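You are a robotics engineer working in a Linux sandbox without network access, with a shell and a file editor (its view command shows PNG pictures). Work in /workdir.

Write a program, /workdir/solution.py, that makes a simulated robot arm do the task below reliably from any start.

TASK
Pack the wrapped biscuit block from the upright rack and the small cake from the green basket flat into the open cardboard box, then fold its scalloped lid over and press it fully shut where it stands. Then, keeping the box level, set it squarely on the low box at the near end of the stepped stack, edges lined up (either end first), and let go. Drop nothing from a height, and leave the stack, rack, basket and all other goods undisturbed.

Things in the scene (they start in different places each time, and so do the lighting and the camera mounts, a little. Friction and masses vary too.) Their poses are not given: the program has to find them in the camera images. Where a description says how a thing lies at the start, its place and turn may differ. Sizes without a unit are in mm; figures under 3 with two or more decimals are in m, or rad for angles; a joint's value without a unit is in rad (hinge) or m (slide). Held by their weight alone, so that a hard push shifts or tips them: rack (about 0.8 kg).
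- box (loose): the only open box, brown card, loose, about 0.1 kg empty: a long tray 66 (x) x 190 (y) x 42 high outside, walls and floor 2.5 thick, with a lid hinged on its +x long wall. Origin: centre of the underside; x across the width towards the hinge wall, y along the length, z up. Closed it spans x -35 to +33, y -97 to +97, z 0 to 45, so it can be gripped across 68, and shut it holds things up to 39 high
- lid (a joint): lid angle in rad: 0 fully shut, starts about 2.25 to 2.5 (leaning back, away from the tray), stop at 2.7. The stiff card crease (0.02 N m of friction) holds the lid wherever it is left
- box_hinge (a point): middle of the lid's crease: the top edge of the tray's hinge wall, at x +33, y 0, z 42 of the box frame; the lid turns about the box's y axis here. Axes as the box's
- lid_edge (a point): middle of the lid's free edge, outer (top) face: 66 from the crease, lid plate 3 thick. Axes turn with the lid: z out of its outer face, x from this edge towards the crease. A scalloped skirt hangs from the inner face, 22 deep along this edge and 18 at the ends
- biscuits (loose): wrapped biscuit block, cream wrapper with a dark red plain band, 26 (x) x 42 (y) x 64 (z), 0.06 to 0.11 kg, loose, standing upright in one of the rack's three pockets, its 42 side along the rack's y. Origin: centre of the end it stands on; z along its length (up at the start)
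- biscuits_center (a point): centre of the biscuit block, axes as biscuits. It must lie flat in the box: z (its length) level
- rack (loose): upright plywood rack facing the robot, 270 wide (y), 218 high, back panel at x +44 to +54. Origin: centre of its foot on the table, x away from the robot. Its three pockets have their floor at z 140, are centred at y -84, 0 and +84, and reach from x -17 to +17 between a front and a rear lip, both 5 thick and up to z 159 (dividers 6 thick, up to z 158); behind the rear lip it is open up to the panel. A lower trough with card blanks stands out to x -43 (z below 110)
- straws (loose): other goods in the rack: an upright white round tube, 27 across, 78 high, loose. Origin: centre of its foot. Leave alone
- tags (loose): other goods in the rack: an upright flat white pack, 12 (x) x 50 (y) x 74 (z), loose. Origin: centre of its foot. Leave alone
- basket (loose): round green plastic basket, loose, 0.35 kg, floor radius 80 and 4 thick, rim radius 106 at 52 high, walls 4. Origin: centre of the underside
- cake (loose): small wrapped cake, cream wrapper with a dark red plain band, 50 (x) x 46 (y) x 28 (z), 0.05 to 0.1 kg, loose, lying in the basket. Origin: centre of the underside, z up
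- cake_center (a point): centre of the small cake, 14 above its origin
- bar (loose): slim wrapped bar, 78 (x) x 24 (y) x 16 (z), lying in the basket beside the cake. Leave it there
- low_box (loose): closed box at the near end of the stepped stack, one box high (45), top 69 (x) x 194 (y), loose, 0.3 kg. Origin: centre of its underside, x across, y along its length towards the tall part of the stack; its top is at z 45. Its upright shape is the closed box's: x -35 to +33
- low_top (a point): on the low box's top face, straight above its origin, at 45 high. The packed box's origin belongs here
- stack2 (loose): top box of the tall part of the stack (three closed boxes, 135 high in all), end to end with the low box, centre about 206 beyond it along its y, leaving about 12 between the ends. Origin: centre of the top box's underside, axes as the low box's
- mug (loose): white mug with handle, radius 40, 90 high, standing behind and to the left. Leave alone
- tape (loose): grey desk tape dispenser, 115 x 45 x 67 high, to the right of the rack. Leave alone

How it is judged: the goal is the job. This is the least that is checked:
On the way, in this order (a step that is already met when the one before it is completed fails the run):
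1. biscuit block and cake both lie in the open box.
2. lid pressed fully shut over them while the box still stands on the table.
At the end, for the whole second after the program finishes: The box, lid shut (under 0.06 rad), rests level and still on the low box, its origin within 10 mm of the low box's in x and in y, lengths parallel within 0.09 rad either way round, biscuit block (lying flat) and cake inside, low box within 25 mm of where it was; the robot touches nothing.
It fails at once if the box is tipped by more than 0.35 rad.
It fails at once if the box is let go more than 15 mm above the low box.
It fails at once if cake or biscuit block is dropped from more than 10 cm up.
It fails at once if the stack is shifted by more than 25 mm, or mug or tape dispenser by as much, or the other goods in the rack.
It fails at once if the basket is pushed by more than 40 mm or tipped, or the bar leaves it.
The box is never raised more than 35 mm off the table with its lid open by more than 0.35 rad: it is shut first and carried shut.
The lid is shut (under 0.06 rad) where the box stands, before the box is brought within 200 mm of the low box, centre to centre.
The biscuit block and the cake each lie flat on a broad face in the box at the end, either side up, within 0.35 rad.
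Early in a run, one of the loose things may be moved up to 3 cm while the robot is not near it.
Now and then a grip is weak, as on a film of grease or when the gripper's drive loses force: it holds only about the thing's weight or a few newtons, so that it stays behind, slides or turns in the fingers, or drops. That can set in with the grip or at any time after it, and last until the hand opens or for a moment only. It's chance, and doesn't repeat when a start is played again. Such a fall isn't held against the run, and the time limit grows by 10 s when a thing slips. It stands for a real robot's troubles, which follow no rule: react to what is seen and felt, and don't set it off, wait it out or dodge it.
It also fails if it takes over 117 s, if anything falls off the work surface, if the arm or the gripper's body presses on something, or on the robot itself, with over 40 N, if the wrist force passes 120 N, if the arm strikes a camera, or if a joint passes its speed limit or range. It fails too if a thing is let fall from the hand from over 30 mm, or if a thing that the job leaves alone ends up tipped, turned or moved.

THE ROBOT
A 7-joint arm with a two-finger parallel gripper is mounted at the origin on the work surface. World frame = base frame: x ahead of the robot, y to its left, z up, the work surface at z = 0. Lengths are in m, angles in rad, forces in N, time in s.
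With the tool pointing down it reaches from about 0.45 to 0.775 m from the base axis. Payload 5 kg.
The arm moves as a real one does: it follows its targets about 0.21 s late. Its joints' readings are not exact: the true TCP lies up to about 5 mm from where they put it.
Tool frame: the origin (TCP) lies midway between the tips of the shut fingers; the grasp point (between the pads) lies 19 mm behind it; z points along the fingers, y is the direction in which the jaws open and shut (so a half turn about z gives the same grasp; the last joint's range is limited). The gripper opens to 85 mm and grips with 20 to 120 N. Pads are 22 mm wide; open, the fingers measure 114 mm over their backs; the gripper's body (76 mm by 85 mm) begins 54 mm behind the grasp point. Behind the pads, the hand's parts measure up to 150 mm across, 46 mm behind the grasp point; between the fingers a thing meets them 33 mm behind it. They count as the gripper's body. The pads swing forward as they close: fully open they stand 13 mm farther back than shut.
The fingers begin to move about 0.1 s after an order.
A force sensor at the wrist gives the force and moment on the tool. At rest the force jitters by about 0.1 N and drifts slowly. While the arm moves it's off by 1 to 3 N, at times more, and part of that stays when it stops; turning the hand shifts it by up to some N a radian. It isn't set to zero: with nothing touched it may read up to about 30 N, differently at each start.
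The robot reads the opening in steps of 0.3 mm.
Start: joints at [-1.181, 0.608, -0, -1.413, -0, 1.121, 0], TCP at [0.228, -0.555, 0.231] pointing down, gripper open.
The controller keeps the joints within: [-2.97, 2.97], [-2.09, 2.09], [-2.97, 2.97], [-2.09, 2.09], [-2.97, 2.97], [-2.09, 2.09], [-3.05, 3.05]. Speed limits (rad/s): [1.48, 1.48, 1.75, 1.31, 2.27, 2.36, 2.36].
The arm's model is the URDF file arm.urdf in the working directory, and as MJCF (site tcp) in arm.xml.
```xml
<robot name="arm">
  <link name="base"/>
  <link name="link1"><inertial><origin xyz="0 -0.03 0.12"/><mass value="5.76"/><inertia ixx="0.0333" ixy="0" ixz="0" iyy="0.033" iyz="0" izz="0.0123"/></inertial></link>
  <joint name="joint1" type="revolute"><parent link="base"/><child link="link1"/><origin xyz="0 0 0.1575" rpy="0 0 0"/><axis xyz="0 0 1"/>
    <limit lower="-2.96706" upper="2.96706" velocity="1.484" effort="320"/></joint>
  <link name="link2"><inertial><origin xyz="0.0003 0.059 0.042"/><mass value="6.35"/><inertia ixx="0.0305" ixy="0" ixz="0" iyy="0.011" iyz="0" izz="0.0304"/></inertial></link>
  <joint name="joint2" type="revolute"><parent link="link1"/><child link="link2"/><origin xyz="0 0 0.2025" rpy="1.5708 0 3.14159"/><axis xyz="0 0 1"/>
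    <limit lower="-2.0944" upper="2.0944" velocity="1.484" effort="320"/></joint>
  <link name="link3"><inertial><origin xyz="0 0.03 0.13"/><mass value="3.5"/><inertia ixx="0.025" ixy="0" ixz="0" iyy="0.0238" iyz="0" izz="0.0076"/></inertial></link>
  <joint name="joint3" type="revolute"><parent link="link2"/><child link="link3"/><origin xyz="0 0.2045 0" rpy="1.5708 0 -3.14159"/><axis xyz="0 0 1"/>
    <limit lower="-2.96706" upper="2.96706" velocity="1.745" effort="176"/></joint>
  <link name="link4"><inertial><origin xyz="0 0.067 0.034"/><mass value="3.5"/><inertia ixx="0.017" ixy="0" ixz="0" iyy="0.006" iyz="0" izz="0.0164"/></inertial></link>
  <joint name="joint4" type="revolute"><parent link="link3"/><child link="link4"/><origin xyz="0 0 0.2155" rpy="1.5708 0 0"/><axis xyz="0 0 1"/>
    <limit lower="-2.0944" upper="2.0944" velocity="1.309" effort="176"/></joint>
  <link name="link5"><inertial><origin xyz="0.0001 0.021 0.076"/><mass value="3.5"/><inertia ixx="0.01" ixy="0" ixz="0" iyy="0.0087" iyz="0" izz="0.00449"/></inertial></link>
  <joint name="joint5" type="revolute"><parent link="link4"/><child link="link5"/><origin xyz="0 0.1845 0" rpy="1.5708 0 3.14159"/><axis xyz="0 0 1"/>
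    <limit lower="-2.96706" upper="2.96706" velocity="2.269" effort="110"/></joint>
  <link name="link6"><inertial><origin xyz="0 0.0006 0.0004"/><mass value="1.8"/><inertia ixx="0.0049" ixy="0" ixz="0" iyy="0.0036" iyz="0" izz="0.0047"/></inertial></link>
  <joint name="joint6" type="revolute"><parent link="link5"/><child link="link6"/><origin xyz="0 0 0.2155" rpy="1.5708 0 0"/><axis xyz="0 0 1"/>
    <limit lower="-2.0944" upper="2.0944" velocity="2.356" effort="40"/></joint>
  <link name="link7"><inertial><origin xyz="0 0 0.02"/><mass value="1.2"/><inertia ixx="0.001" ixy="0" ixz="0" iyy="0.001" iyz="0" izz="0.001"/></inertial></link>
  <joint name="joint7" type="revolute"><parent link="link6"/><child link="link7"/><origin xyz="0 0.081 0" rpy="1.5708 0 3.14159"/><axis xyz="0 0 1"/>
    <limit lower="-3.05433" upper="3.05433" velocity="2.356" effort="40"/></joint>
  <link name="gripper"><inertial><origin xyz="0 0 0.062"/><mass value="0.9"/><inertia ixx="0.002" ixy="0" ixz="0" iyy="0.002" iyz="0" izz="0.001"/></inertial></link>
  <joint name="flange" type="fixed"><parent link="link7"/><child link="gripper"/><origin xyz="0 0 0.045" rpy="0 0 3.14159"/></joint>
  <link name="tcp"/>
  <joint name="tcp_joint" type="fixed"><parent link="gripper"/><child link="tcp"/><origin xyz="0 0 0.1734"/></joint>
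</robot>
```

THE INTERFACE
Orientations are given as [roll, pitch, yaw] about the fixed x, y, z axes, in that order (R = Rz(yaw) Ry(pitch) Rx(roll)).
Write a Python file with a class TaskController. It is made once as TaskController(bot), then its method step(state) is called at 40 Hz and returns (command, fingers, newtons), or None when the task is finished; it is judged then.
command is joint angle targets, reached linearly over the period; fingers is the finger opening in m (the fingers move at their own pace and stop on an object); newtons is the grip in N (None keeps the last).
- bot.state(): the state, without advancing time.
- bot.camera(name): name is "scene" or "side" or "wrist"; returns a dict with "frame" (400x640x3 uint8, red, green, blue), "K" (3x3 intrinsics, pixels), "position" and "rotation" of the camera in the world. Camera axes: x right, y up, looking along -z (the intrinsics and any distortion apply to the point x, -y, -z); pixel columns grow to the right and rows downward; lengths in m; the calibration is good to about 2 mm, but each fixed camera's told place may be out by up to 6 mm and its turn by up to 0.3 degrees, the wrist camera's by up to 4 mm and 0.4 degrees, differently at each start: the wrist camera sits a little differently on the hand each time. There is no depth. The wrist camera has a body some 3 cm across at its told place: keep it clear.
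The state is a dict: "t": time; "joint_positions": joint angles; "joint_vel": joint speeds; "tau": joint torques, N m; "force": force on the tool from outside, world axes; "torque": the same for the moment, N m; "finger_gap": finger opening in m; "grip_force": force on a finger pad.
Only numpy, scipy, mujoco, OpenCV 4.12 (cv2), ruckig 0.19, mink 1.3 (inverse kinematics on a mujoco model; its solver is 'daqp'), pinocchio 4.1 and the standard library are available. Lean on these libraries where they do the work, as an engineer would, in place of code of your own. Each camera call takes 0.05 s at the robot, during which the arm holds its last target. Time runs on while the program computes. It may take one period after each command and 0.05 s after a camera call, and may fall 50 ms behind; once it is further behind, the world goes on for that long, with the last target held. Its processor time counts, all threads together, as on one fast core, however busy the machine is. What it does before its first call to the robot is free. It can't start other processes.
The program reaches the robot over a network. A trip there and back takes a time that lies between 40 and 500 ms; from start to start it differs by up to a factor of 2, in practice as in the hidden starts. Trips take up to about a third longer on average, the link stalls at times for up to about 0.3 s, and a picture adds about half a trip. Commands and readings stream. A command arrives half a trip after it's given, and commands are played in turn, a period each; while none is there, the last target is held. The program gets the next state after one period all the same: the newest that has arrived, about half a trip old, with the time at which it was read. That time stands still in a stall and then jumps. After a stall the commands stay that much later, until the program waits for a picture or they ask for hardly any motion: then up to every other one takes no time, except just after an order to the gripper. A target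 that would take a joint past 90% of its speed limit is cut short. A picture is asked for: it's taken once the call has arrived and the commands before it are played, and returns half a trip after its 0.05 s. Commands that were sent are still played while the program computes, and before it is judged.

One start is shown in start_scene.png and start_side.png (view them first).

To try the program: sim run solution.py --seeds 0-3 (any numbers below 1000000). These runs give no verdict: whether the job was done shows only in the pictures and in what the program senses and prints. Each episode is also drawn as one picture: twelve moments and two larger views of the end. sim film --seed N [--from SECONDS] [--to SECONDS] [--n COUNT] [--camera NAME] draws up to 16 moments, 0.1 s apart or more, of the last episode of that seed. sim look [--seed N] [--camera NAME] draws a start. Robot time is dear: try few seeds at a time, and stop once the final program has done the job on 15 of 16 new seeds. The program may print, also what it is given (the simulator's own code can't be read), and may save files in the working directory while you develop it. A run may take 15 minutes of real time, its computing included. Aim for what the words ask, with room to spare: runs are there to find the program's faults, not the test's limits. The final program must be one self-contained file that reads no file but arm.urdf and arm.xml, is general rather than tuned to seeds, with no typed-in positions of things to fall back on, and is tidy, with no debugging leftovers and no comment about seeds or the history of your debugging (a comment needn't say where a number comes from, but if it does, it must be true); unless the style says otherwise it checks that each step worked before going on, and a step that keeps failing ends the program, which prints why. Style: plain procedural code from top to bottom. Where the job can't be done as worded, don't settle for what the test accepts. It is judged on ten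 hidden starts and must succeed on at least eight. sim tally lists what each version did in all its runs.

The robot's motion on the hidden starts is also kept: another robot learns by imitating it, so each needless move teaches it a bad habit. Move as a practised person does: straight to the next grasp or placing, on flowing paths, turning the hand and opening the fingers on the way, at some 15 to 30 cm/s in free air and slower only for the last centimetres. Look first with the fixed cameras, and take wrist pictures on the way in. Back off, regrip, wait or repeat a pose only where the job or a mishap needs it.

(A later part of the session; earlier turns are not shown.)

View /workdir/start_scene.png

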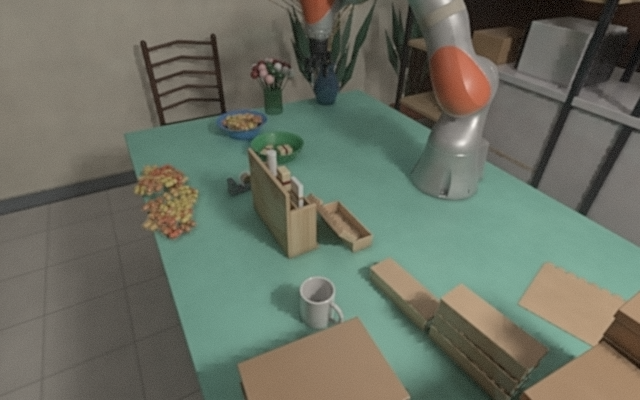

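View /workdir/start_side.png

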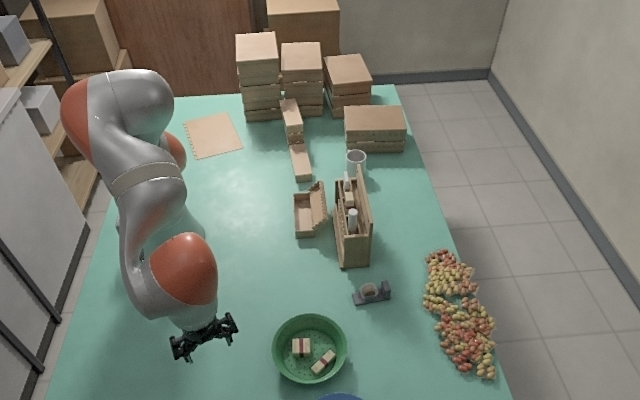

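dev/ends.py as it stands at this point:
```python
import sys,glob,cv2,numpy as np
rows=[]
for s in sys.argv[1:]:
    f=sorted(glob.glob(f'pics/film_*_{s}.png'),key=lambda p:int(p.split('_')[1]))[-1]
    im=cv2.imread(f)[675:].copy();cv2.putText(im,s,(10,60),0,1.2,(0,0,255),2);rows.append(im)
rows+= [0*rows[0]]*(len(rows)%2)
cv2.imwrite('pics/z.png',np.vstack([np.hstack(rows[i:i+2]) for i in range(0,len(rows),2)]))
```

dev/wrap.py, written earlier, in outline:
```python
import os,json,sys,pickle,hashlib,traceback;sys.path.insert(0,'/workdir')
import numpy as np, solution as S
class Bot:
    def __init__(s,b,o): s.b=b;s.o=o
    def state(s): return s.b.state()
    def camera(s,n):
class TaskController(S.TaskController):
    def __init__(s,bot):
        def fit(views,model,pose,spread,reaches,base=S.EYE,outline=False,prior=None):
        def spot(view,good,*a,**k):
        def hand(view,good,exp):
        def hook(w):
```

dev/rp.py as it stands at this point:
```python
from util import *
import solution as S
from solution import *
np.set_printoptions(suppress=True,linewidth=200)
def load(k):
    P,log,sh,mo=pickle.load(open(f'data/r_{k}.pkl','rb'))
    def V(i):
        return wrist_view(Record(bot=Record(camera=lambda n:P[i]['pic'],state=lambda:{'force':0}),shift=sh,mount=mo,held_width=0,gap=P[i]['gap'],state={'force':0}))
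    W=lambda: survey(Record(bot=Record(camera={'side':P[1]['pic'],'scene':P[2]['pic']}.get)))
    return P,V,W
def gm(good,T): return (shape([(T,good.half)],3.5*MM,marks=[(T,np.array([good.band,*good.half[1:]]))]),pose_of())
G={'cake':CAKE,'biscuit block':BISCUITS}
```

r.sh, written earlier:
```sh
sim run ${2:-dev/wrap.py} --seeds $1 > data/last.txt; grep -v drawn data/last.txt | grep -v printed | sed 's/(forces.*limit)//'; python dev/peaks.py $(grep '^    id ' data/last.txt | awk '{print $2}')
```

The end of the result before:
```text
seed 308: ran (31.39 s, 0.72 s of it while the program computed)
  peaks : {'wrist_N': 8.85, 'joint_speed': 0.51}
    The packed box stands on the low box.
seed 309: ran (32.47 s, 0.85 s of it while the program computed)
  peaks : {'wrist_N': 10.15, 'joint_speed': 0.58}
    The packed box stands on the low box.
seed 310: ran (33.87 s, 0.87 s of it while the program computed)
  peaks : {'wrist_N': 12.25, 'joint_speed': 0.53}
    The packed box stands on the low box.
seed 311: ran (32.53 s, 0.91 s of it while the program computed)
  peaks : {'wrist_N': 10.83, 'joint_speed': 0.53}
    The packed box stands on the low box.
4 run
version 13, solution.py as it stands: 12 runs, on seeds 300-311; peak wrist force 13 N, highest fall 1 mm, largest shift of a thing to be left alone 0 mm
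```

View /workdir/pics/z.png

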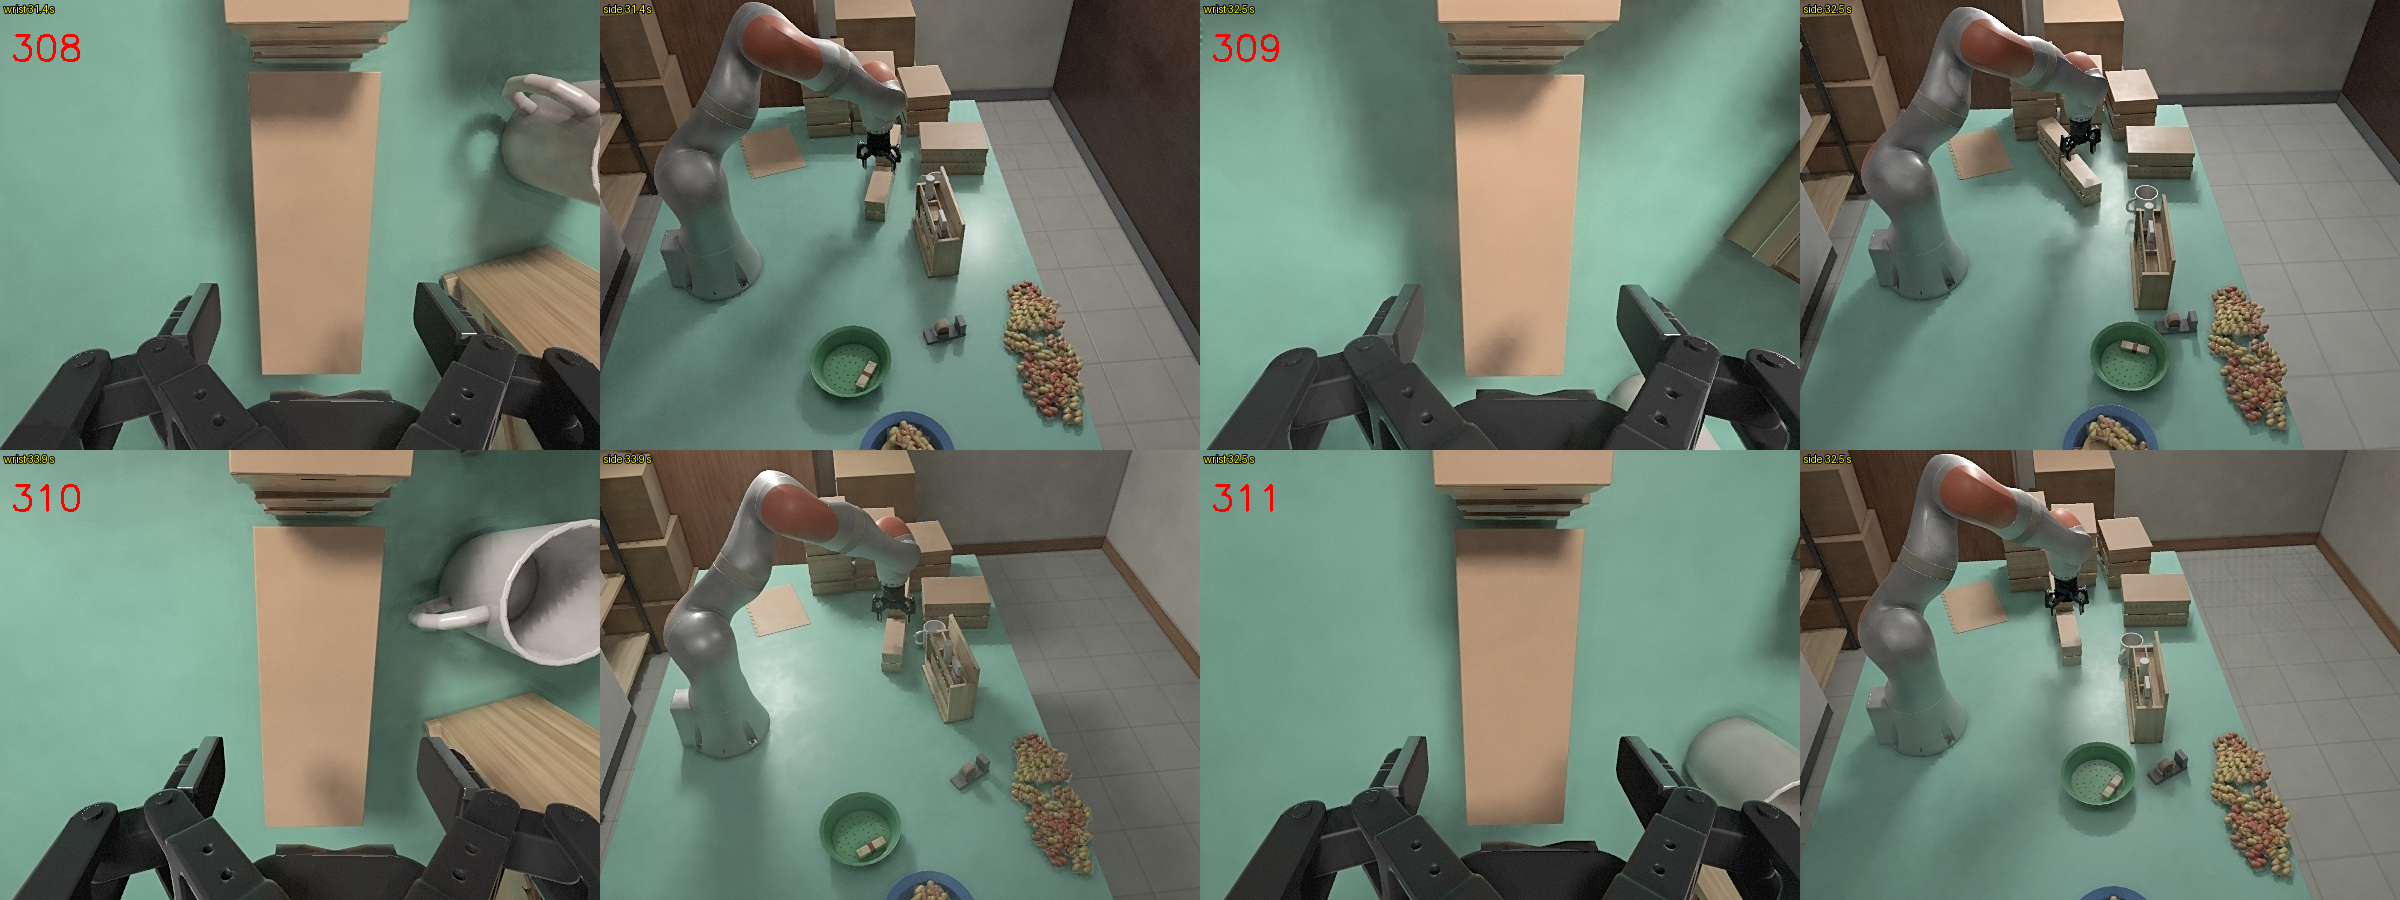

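```bash
cd /workdir; sim run solution.py --seeds 312-315 | grep -v "printed\|drawn" | sed 's/(forces.*limit)//'; sim tally; python dev/ends.py 312 313 314 315; grep -n -i "seed\|debug\|open(\|import " solution.py
```

View /workdir/pics/z.png

```text
seed 312: ran (31.38 s, 1.23 s of it while the program computed)
  peaks : {'wrist_N': 9.86, 'joint_speed': 0.53}
    While stacking the box: the low box is unclear in the wrist picture.
    While stacking the box: the low box is unclear in the wrist picture.
    While stacking the box: the low box is unclear in the wrist picture.
    While stacking the box: the low box is unclear in the wrist picture.
    While stacking the box: the low box is unclear in the wrist picture.
    Stopped: stacking the box failed 5 times.
seed 313: ran (31.02 s, 0.69 s of it while the program computed)
  peaks : {'wrist_N': 8.53, 'joint_speed': 0.54}
    The packed box stands on the low box.
seed 314: ran (32.19 s, 0.79 s of it while the program computed)
  peaks : {'wrist_N': 12.02, 'joint_speed': 0.54}
    The packed box stands on the low box.
seed 315: stopped at 41.16 s: the force at the wrist passed 120 N (41.16 s, 1.86 s of it while the program computed)
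  peaks : {'wrist_N': 123.13, 'joint_speed': 0.55}
    While shutting the lid: the finger found no lid to press.
    While shutting the lid: the lid stops 8 mm short.
    While shutting the lid: the lid stops 5 mm short.
    While shutting the lid: the lid stops 3 mm short.
4 run
versions 1-1: 2 runs
version 2, dev/grab.py: 10 runs, on seeds 2-11; peak wrist force 0 N, highest fall 0 mm, largest shift of a thing to be left alone 0 mm
version 3, dev/tour.py: 3 runs, on seeds 0,3,8; peak wrist force 2 N, highest fall 0 mm, largest shift of a thing to be left alone 0 mm
version 4, dev/wrap.py: 1 runs, on seeds 1; peak wrist force 28 N, highest fall 4 mm, largest shift of a thing to be left alone 0 mm
version 5, dev/wrap.py: 6 runs, on seeds 0,2-3; peak wrist force 50 N, highest fall 21 mm, largest shift of a thing to be left alone 40 mm
version 6, dev/wrap.py: 4 runs, on seeds 0,4,7-8; peak wrist force 60 N, highest fall 0 mm, largest shift of a thing to be left alone 0 mm
version 7, dev/wrap.py: 4 runs, on seeds 4-6,9; peak wrist force 11 N, highest fall 0 mm, largest shift of a thing to be left alone 0 mm
version 8, dev/wrap.py: 21 runs, on seeds 0,2-3,5-6,9,105,107,203,205-207,211,215,222; peak wrist force 127 N, highest fall 98 mm, largest shift of a thing to be left alone 41 mm
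version 9, dev/short.py: 1 runs, on seeds 2; peak wrist force 6 N, highest fall 71 mm, largest shift of a thing to be left alone 0 mm
version 10, dev/short.py: 1 runs, on seeds 0; peak wrist force 8 N, highest fall 52 mm, largest shift of a thing to be left alone 0 mm
version 11, solution.py: 8 runs, on seeds 100-107; peak wrist force 43 N, highest fall 1 mm, largest shift of a thing to be left alone 0 mm
version 12, dev/grab.py: 25 runs, on seeds 107,200-223; peak wrist force 0 N, highest fall 0 mm, largest shift of a thing to be left alone 0 mm
version 13, solution.py as it stands: 16 runs, on seeds 300-315; peak wrist force 123 N, highest fall 2 mm, largest shift of a thing to be left alone 2 mm
10:import itertools
11:from types import SimpleNamespace as Record
13:import cv2
14:import mink
15:import mujoco
16:import numpy as np
17:from scipy.spatial.transform import Rotation
481:        seed = start = frames[score.argmax()]
492:        alike = np.abs(np.einsum("nij,ij->nj", frames[:, :3, :3], seed[:3, :3])).min(1) > .94
493:        score[alike & (np.linalg.norm(frames[:, :3, 3] - seed[:3, 3], axis=1) < 11 * MM)] = -np.inf
```

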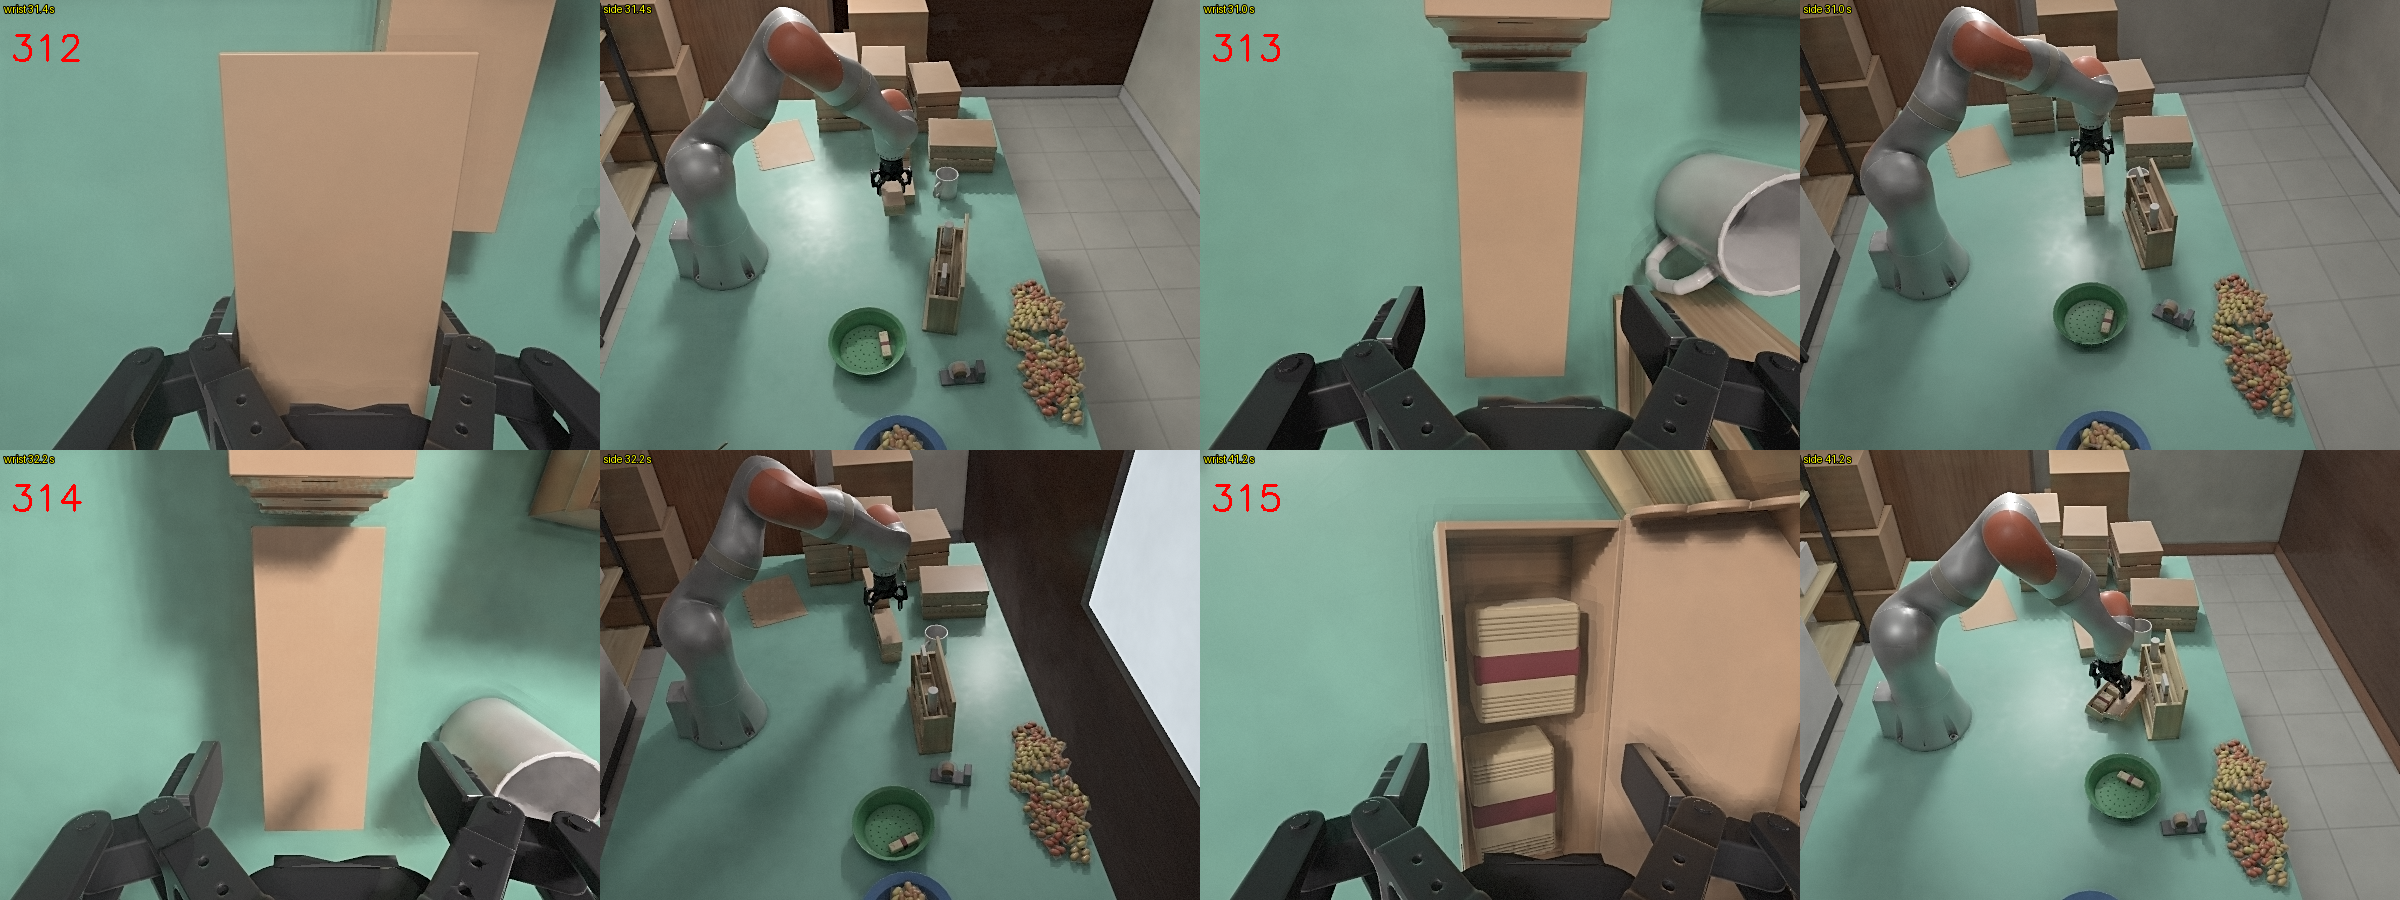

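```bash
cd /workdir; sim film --seed 315 --from 18.5 --to 26 --n 16 --camera wrist; cp $(ls -t pics/*.png | head -1) pics/a.png
cat > dev/short.py <<'EOF'
import sys;sys.path.insert(0,'/workdir/dev')
import wrap
class TaskController(wrap.TaskController):
    def step(s,st):
        if st['t']>31: s.job=iter(())
        return super().step(st)
EOF
bash dev/r.sh 312,315 dev/short.py
```

View /workdir/pics/a.png

```text
picture: /workdir/pics/part_1_315.png
seed 312: ran (31.01 s, 0.97 s of it while the program computed)
  peaks : {'wrist_N': 9.14, 'joint_speed': 0.56}
      2.9 cake [ 410.  -347.3   18.7] up [0. 0. 1.] merit 2.88
       in hand d [0. 0. 0.] turn [0. 0. 0.]
      7.1 OPEN_BOX [474.8 -17.9   0.1] [-0.018  0.     0.     2.378] 0.97
     11.2 RACK [ 654.5 -164.7   -1.2] [-0.2  0.   0.   0. ] 0.95
     11.2 biscuit block [ 654.4 -164.5  170.8] up [-1.  0.  0.] merit 2.16
       in hand d [ 0.  -0.  -2.9] turn [ 0.001 -0.011 -0.007]
     15.2 OPEN_BOX [475.4 -17.2   0.4] [-0.017  0.     0.     2.384] 0.81
     18.1 OPEN_BOX [475.4 -17.4   0.3] [-0.019  0.     0.     2.388] 0.78
     18.1 cake [475.9  22.9  18.4] up [ 0.02 -0.03  1.  ] merit 2.63
     18.1 biscuit block [471.  -46.6  15.6] up [ 0.11 -0.    0.99] merit 2.54
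       hook [0. 0.] room 52 mug [0.71  0.284]
     23.2 SHUT_BOX [474.8 -18.5   1.5] [-0.018  0.     0.     0.   ] 1.00
     26.8 SHUT_BOX [-0.1 -0.6 -0.6] [-0.    -0.     0.005  0.   ] 0.62
     26.8 STACK [569.2 335.   -0. ] [0.076 0.    0.    0.   ] 0.30
     26.8 STACK [569.2 335.   -0. ] [0.076 0.    0.    0.   ] 0.30
    While stacking the box: the low box is unclear in the wrist picture.
     27.5 SHUT_BOX [-0.1 -0.6 -0.5] [-0.    -0.     0.004  0.   ] 0.62
     27.5 STACK [569.5 334.8  -0. ] [0.075 0.    0.    0.   ] 0.28
     27.5 STACK [569.5 334.8  -0. ] [0.075 0.    0.    0.   ] 0.28
    While stacking the box: the low box is unclear in the wrist picture.
     28.2 SHUT_BOX [-0.1 -0.6 -0.6] [ 0.    -0.     0.005  0.   ] 0.62
     28.2 STACK [569.2 334.8  -0. ] [0.075 0.    0.    0.   ] 0.32
     28.2 STACK [569.2 334.8  -0. ] [0.075 0.    0.    0.   ] 0.32
    While stacking the box: the low box is unclear in the wrist picture.
     28.9 SHUT_BOX [-0.1 -0.6 -0.6] [ 0.    -0.     0.006  0.   ] 0.62
     28.9 STACK [569.4 334.9  -0. ] [0.075 0.    0.    0.   ] 0.32
     28.9 STACK [569.4 334.9  -0. ] [0.075 0.    0.    0.   ] 0.32
    While stacking the box: the low box is unclear in the wrist picture.
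     29.6 SHUT_BOX [-0.1 -0.6 -0.6] [ 0.    -0.     0.005  0.   ] 0.62
     29.6 STACK [569.4 334.9  -0. ] [0.075 0.    0.    0.   ] 0.32
     29.6 STACK [569.4 334.9  -0. ] [0.075 0.    0.    0.   ] 0.32
    While stacking the box: the low box is unclear in the wrist picture.
    Stopped: stacking the box failed 5 times.
    id 6001
seed 315: ran (32.56 s, 1.45 s of it while the program computed)
  peaks : {'wrist_N': 7.69, 'joint_speed': 0.52}
      3.7 cake [ 556.7 -303.7   17.4] up [0. 0. 1.] merit 2.77
       in hand d [0. 0. 0.] turn [0. 0. 0.]
      8.1 OPEN_BOX [596.1  28.1   0.2] [-0.089  0.     0.     2.37 ] 0.49
     11.9 RACK [707.9  26.2  -0.6] [0.038 0.    0.    0.   ] 0.56
     11.9 biscuit block [709.7  26.4 171.4] up [-1.  0.  0.] merit 1.22
       in hand d [0. 0. 0.] turn [0. 0. 0.]
     15.9 OPEN_BOX [596.9  26.    0.2] [-0.088  0.     0.     2.37 ] 0.39
     19.1 OPEN_BOX [597.4  27.3   0.4] [-0.092  0.     0.     2.37 ] 0.54
     19.1 cake [605.5  67.6  18.2] up [-0.    0.02  1.  ] merit 2.30
     19.1 biscuit block [590.5  -4.7  16.3] up [ 0. -0.  1.] merit 2.63
       hook [-0.08  0.4 ] room -4 mug [0.676 0.312]
    While shutting the lid: the finger found no lid to press.
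     27.0 OPEN_BOX [600.6  35.4   0.4] [-0.082  0.     0.     0.003] 0.02
     27.0 OPEN_BOX [599.2  34.3   0.3] [-0.118  0.     0.     0.241] 0.06
     27.0 OPEN_BOX [599.1  34.3   0.4] [-0.096  0.     0.     0.605] 0.04
     27.0 OPEN_BOX [598.2  34.7   0.4] [-0.11   0.     0.     0.954] 0.05
     27.0 OPEN_BOX [597.8  33.4   0.4] [-0.076  0.     0.     1.143] 0.06
     27.0 OPEN_BOX [594.2  28.    0.5] [-0.043  0.     0.     1.479] 0.03
     27.0 OPEN_BOX [597.2  25.5   0.4] [-0.09  0.    0.    1.8 ] 0.01
     27.0 OPEN_BOX [597.2  25.5   0.4] [-0.09  0.    0.    2.1 ] 0.01
     27.0 OPEN_BOX [598.5  39.4   0.4] [-0.087  0.     0.     2.4  ] 0.01
     27.0 OPEN_BOX [598.   36.7   0.4] [-0.08  0.    0.    2.7 ] 0.03
     27.0 OPEN_BOX [600.6  35.4   0.4] [-0.082  0.     0.     0.003] 0.12
     27.0 OPEN_BOX [599.2  34.3   0.3] [-0.118  0.     0.     0.24 ] 0.08
     27.0 OPEN_BOX [599.1  34.3   0.4] [-0.096  0.     0.     0.606] 0.11
     27.0 OPEN_BOX [598.2  34.7   0.4] [-0.11   0.     0.     0.952] 0.10
     27.0 OPEN_BOX [597.8  33.4   0.4] [-0.076  0.     0.     1.147] 0.10
     27.0 OPEN_BOX [594.2  28.    0.5] [-0.043  0.     0.     1.477] 0.09
     27.0 OPEN_BOX [597.2  25.5   0.4] [-0.09   0.     0.     1.798] 0.08
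     27.0 OPEN_BOX [597.2  25.5   0.4] [-0.09  0.    0.    2.1 ] 0.09
     27.0 OPEN_BOX [598.5  39.4   0.4] [-0.087  0.     0.     2.403] 0.06
     27.0 OPEN_BOX [598.   36.7   0.4] [-0.08   0.     0.     2.697] 0.07
    While shutting the lid: the lid stops 8 mm short.
     30.2 OPEN_BOX [595.7  35.8   0.4] [-0.138  0.     0.     0.002] 0.05
     30.2 OPEN_BOX [597.4  33.4   0.5] [-0.137  0.     0.     0.334] 0.08
     30.2 OPEN_BOX [594.4  35.7   0.3] [-0.156  0.     0.     0.527] 0.09
     30.2 OPEN_BOX [594.2  35.2   0.4] [-0.161  0.     0.     0.907] 0.05
     30.2 OPEN_BOX [595.2  33.2   0.4] [-0.086  0.     0.     1.248] 0.09
     30.2 OPEN_BOX [590.9  31.1   0.4] [-0.106  0.     0.     1.454] 0.03
     30.2 OPEN_BOX [597.6  30.7   0.4] [-0.075  0.     0.     1.8  ] 0.01
     30.2 OPEN_BOX [598.6  44.3   0.4] [-0.072  0.     0.     2.1  ] 0.01
     30.2 OPEN_BOX [598.3  41.    0.5] [-0.063  0.     0.     2.4  ] 0.02
     30.2 OPEN_BOX [598.2  38.9   0.4] [-0.077  0.     0.     2.7  ] 0.01
     30.2 OPEN_BOX [595.7  35.8   0.4] [-0.138  0.     0.     0.001] 0.08
     30.2 OPEN_BOX [597.4  33.4   0.5] [-0.137  0.     0.     0.327] 0.08
     30.2 OPEN_BOX [594.4  35.7   0.3] [-0.156  0.     0.     0.533] 0.09
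     30.2 OPEN_BOX [594.2  35.2   0.4] [-0.161  0.     0.     0.904] 0.09
     30.2 OPEN_BOX [595.2  33.2   0.4] [-0.086  0.     0.     1.245] 0.11
     30.2 OPEN_BOX [590.9  31.1   0.4] [-0.106  0.     0.     1.453] 0.08
     30.2 OPEN_BOX [597.6  30.7   0.4] [-0.075  0.     0.     1.801] 0.09
     30.2 OPEN_BOX [598.6  44.3   0.4] [-0.072  0.     0.     2.099] 0.08
     30.2 OPEN_BOX [598.3  41.    0.5] [-0.063  0.     0.     2.403] 0.04
     30.2 OPEN_BOX [598.2  38.9   0.4] [-0.077  0.     0.     2.7  ] 0.06
    id 8feb
2 run
6001
   4.64 [-2.3  4.  18.4] [ 410.3 -347.5   16.3] gap 45 N 16
   24.78 [-2.7  0.   9.2] [473.7 -18.5   3.4] gap 68 N 26
   22.5 [-1.   0.   9.3] [414.3 -16.3  42.9] gap 85 N 5
8feb
   22.48 [ 3.5 -5.1  8.6] [537.8 -47.6  66.2] gap 85 N 5
   5.52 [-2.6  1.8  7.8] [ 556.8 -304.1   14.4] gap 50 N 24
   29.22 [ 2.1 -0.9  6.1] [537.2  37.9  44.7] gap 85 N 3
   13.72 [-0.4  1.1  5.2] [710.5  26.5 187.7] gap 42 N 26
```

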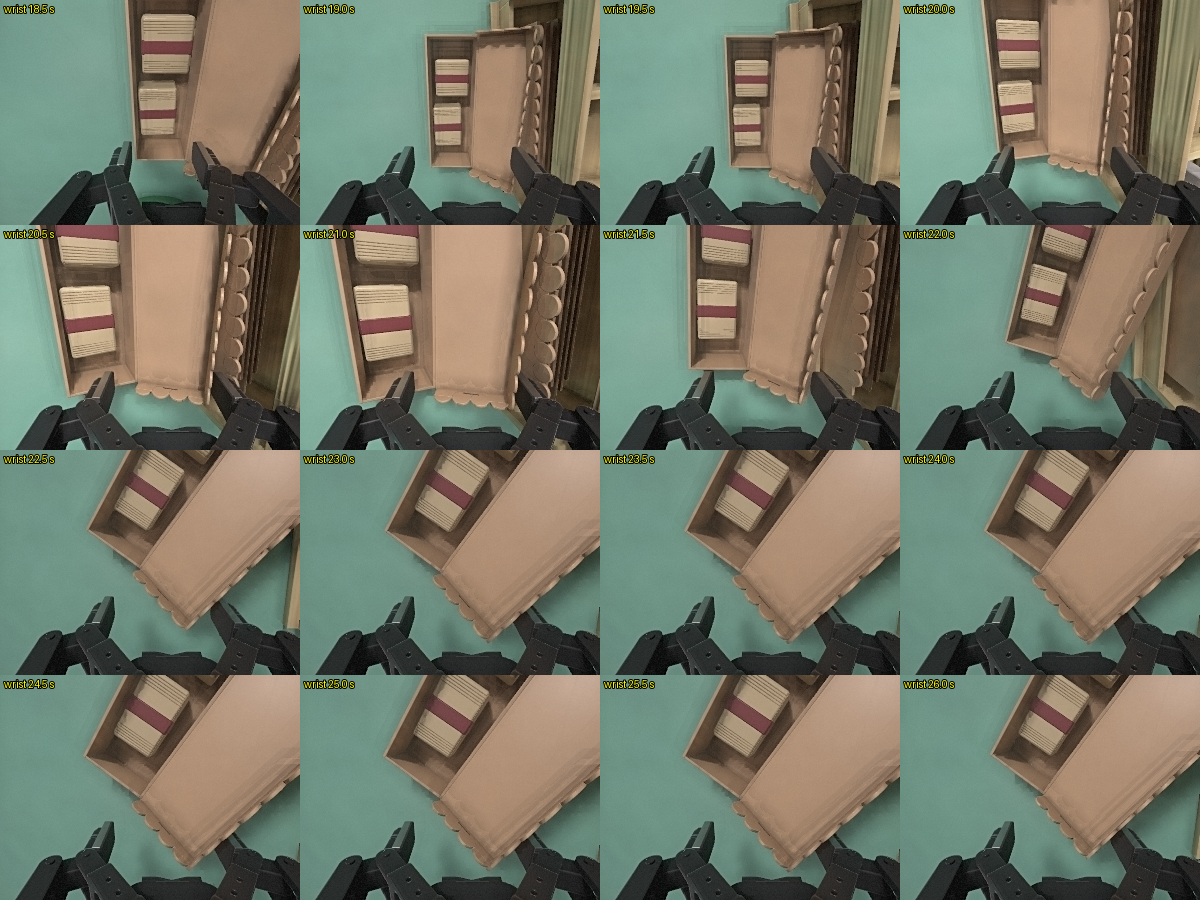

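```bash
cd /workdir; python - <<'EOF'
import sys;sys.path.insert(0,'dev')
from rp import *
ims=[]
def dots(p,fs,k=1.5):
    im=cv2.resize(p['pic']['frame'][...,::-1],None,fx=k,fy=k,interpolation=cv2.INTER_CUBIC)
    for f in fs:
        for u in f: cv2.circle(im,tuple((((u+.5)*k-.5)*16).round().astype(int).tolist()),18,(255,0,0),-1,cv2.LINE_AA,4)
    return im
P,V,W=load('6001');w=W();print(w.stack);ims.append(dots(P[9],P[9]['fits']))
v=V(9);ims.append(cv2.resize(cv2.applyColorMap(np.uint8(np.clip(v.hue*1.4,0,255)),cv2.COLORMAP_JET),None,fx=1.5,fy=1.5))
ih=np.linalg.inv(frame(-MM,0,9*MM-pad_setback(68*MM),np.pi/2,0,np.pi));v.blockers+=moved(v.hand@ih,[cuboid(-36,34,-98,98,0,46)])
for sp in .012,.03,.06:
    p,s=refind(v,STACK,w.stack,pose_of(.02,.02,.001,sp),.03);print(sp,p,s)
e,so=posed(STACK,p);i,px,n,off,wt=match_edges(v,e,so,2,True);print(np.c_[px,off,wt].round(2))
P,V,W=load('8feb');w=W();print(w.box,w.rack);ims+=[dots(P[5],P[5]['fits']),dots(P[8],[])]
tile(ims,2)
EOF
```

View /workdir/pics/z.png

```text
[0.57767211 0.33694509 0.         0.07609438 0.         0.         0.        ]
0.012 [ 0.56918881  0.33493586 -0.00001256  0.0754869   0.          0.          0.        ] 0.34321650862693787
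0.03 [ 0.57106699  0.33589274 -0.000016    0.03320146  0.          0.          0.        ] 0.7142857313156128
0.06 [ 0.57192249  0.33633115 -0.00003242  0.0150626   0.          0.          0.        ] 0.9377697110176086
[[469.49 196.48   0.19   1.  ]
 [480.2  197.09  -0.01   1.  ]
 [490.9  197.7   -0.21   1.  ]
 [381.53  33.08  -1.3    0.55]
 [382.8   21.96  -1.16   0.58]
 [384.09  10.6   -1.07   0.58]
 [497.56 192.96  -0.06   1.  ]
 [500.22 182.69  -0.06   1.  ]
 [502.95 172.2   -0.15   1.  ]
 [505.74 161.47  -0.08   1.  ]
 [508.59 150.48  -0.08   1.  ]
 [511.51 139.25  -0.06   1.  ]
 [514.5  127.74  -0.04   1.  ]
 [517.56 115.96   0.01   1.  ]
 [520.69 103.9   -0.08   1.  ]
 [523.9   91.54   0.04   1.  ]
 [527.19  78.87  -0.07   1.  ]
 [530.57  65.89   0.01   1.  ]
 [534.02  52.57  -0.04   1.  ]
 [537.57  38.91   0.05   1.  ]
 [541.21  24.9    0.24   0.95]
 [544.95  10.51   0.24   0.97]]
[ 0.57989002  0.02110371  0.         -0.08624755  0.          0.          2.37      ] [0.70622482 0.02847881 0.         0.03664436 0.         0.         0.        ]
```

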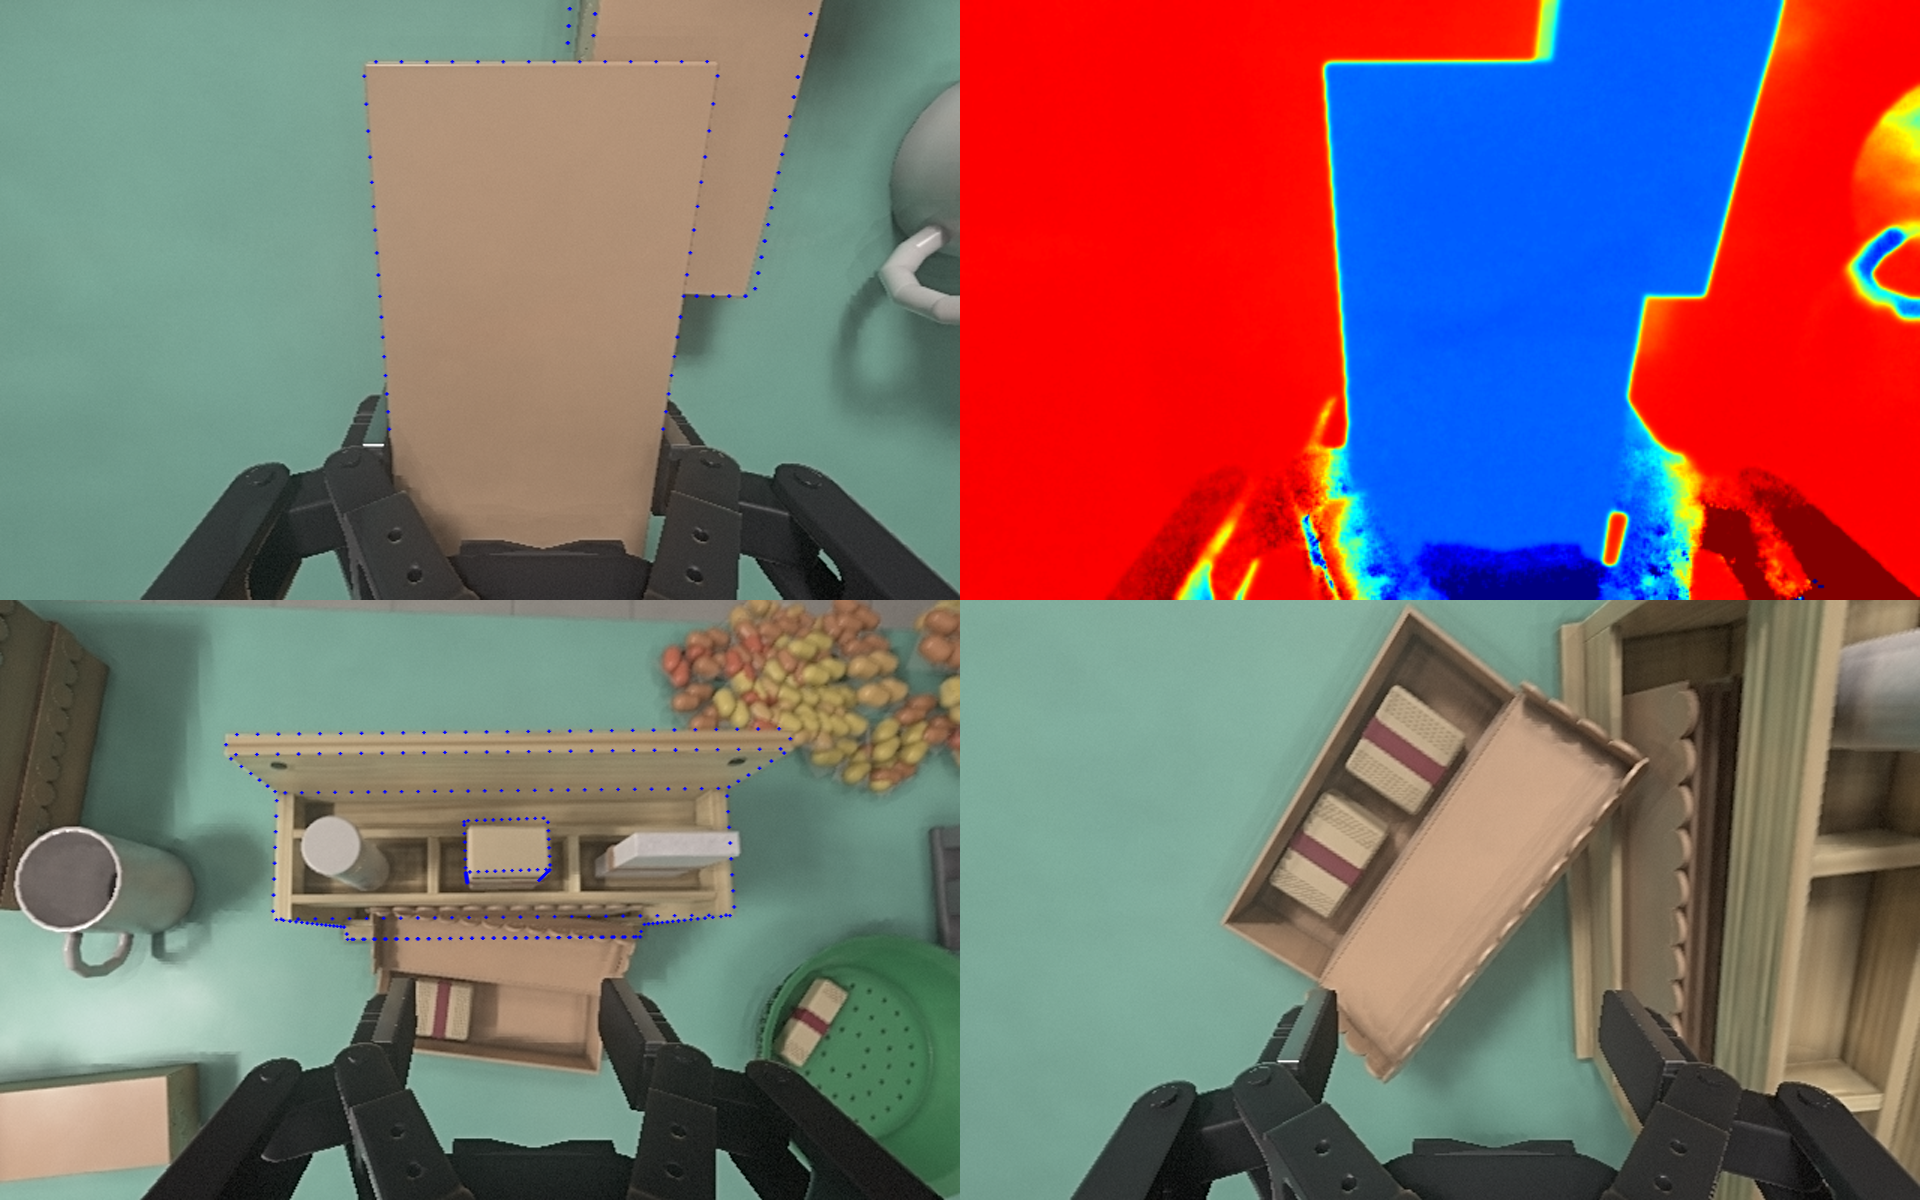

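```bash
cd /workdir; cat > dev/chk.py <<'EOF'
import sys;sys.path.insert(0,'dev')
from rp import *
K='9ce8','10c0','44c2','88ac','9652','d0b9','c525','4bc2','5985','8794','1aeb','d5f5','6001','8feb'
ih=np.linalg.inv(frame(-MM,0,9*MM-pad_setback(68*MM),np.pi/2,0,np.pi));ims=[]
for k in K:
    P,V,W=load(k);w=W();print(k,end=' ')
    if k!='8feb':
        v=V(9);v.blockers+=moved(v.hand@ih,[cuboid(-36,34,-98,98,0,46)])
        R=[refind(v,STACK,w.stack,pose_of(.02,.02,.001,sp),.03) for sp in (.012,.06,.1)]
        print('stack dyaw',[f'{p[3]-w.stack[3]:.3f}/{s:.2f}' for p,s in R],end=' ')
        if k!='6001':
            v=V(10);v.blockers+=moved(frame(*R[0][0][:6]),[cuboid(-39,37,-100,100,0,92)]);p,s=fit([v],STACK,R[2][0],pose_of(.005,.005,.001,.05),(6,4,3,2),outline=True)
            print('tall x',(1e3*(apply(np.linalg.inv(frame(*R[2][0][:6])),on(p,0,.115,0))[0])).round(1),round(s,2),end=' ')
    v=V(5);r,_=refind(v,RACK,w.rack,pose_of(.02,.02,.002,.1));w.rack=r;t=w.pocket;m=[]
    for y in sorted(POCKETS,key=lambda y:y!=t): w.pocket=y;m.append(round(look_in_rack(v,w)[1],2))
    print('bisc',m,end=' ')
    v=V(4);v.blockers.append((v.hand@P[4]['exp'][1],CAKE.half+MM));b,_=refind(v,OPEN_BOX,w.box,pose_of(.02,.02,.001,.1,lid=.15));print('lid',b[6].round(3),end=' ')
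    for u in v,V(7):
        bb=refind(u,OPEN_BOX,b,pose_of(.02,.02,.001,.1,lid=.02),.02)[0]
        F=[fit([u],OPEN_BOX,np.r_[bb[:6],a],pose_of(lid=.1),(4,3,2)) for a in np.arange(2.2,2.6,.05)];p,s=max(F,key=lambda f:f[1]);print(f'{p[6]:.3f}/{s:.2f}',end=' ')
        if k in('8feb','9652'): ims.append(overlay(S,P[4 if u is v else 7]['pic'],u,[(OPEN_BOX,p)],k=2,crop=(0,300,130,560)))
    print()
tile(ims,2)
EOF
python dev/chk.py
```

View /workdir/pics/z.png

```text
9ce8 stack dyaw ['-0.003/0.95', '-0.017/0.95', '-0.017/0.95'] tall x -3.6 0.15 bisc [2.01, 1.08, 1.56] lid 2.339 2.385/0.54 2.555/0.73 
10c0 stack dyaw ['-0.002/0.91', '-0.003/0.91', '-0.003/0.91'] tall x -1.2 0.31 bisc [2.43, 0.9, 1.03] lid 2.324 2.552/0.64 2.540/0.69 
44c2 stack dyaw ['0.008/0.90', '0.014/0.91', '0.014/0.91'] tall x 0.3 0.35 bisc [1.99, 1.18, 0.84] lid 2.358 2.405/0.61 2.412/0.67 
88ac stack dyaw ['-0.005/0.88', '-0.015/0.88', '-0.016/0.88'] tall x -1.8 0.26 bisc [2.35, 1.05, 1.29] lid 2.443 2.174/0.62 2.506/0.71 
9652 stack dyaw ['-0.002/0.71', '-0.024/0.90', '-0.025/0.90'] tall x -3.2 0.32 bisc [2.13, 1.09, 0.76] lid 2.347 2.574/0.61 2.418/0.61 
d0b9 stack dyaw ['-0.007/0.96', '-0.014/0.96', '-0.014/0.96'] tall x -2.0 0.18 bisc [2.05, 1.1, 1.41] lid 2.383 2.434/0.63 2.467/0.70 
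c525 stack dyaw ['-0.003/0.98', '-0.009/0.94', '-0.009/0.94'] tall x 0.2 0.23 bisc [2.23, 1.06, 1.23] lid 2.316 2.361/0.50 2.362/0.61 
4bc2 stack dyaw ['0.000/0.85', '0.000/0.85', '0.000/0.85'] tall x 1.3 0.11 bisc [2.11, 1.08, 1.22] lid 2.444 2.488/0.65 2.205/0.65 
5985 stack dyaw ['-0.004/0.86', '-0.007/0.86', '-0.007/0.86'] tall x -0.2 0.21 bisc [2.23, 1.01, 1.28] lid 2.31 2.340/0.59 2.536/0.63 
8794 stack dyaw ['-0.002/0.88', '-0.003/0.88', '-0.003/0.87'] tall x 0.3 0.28 bisc [2.09, 1.32, 1.14] lid 2.449 2.495/0.69 2.525/0.68 
1aeb stack dyaw ['-0.002/1.00', '-0.003/1.00', '-0.003/1.00'] tall x -2.5 0.27 bisc [2.3, 0.93, 0.96] lid 2.428 2.468/0.69 2.496/0.76 
d5f5 stack dyaw ['0.002/0.56', '0.031/0.92', '0.031/1.00'] tall x -4.1 0.34 bisc [2.12, 0.85, 1.08] lid 2.334 2.380/0.47 2.397/0.63 
6001 stack dyaw ['-0.001/0.34', '-0.061/0.94', '-0.062/0.94'] bisc [2.16, 1.18, 1.27] lid 2.378 2.422/0.64 2.436/0.73 
8feb bisc [1.22, 0.92, 1.4] lid 2.37 2.247/0.56 2.245/0.66
```

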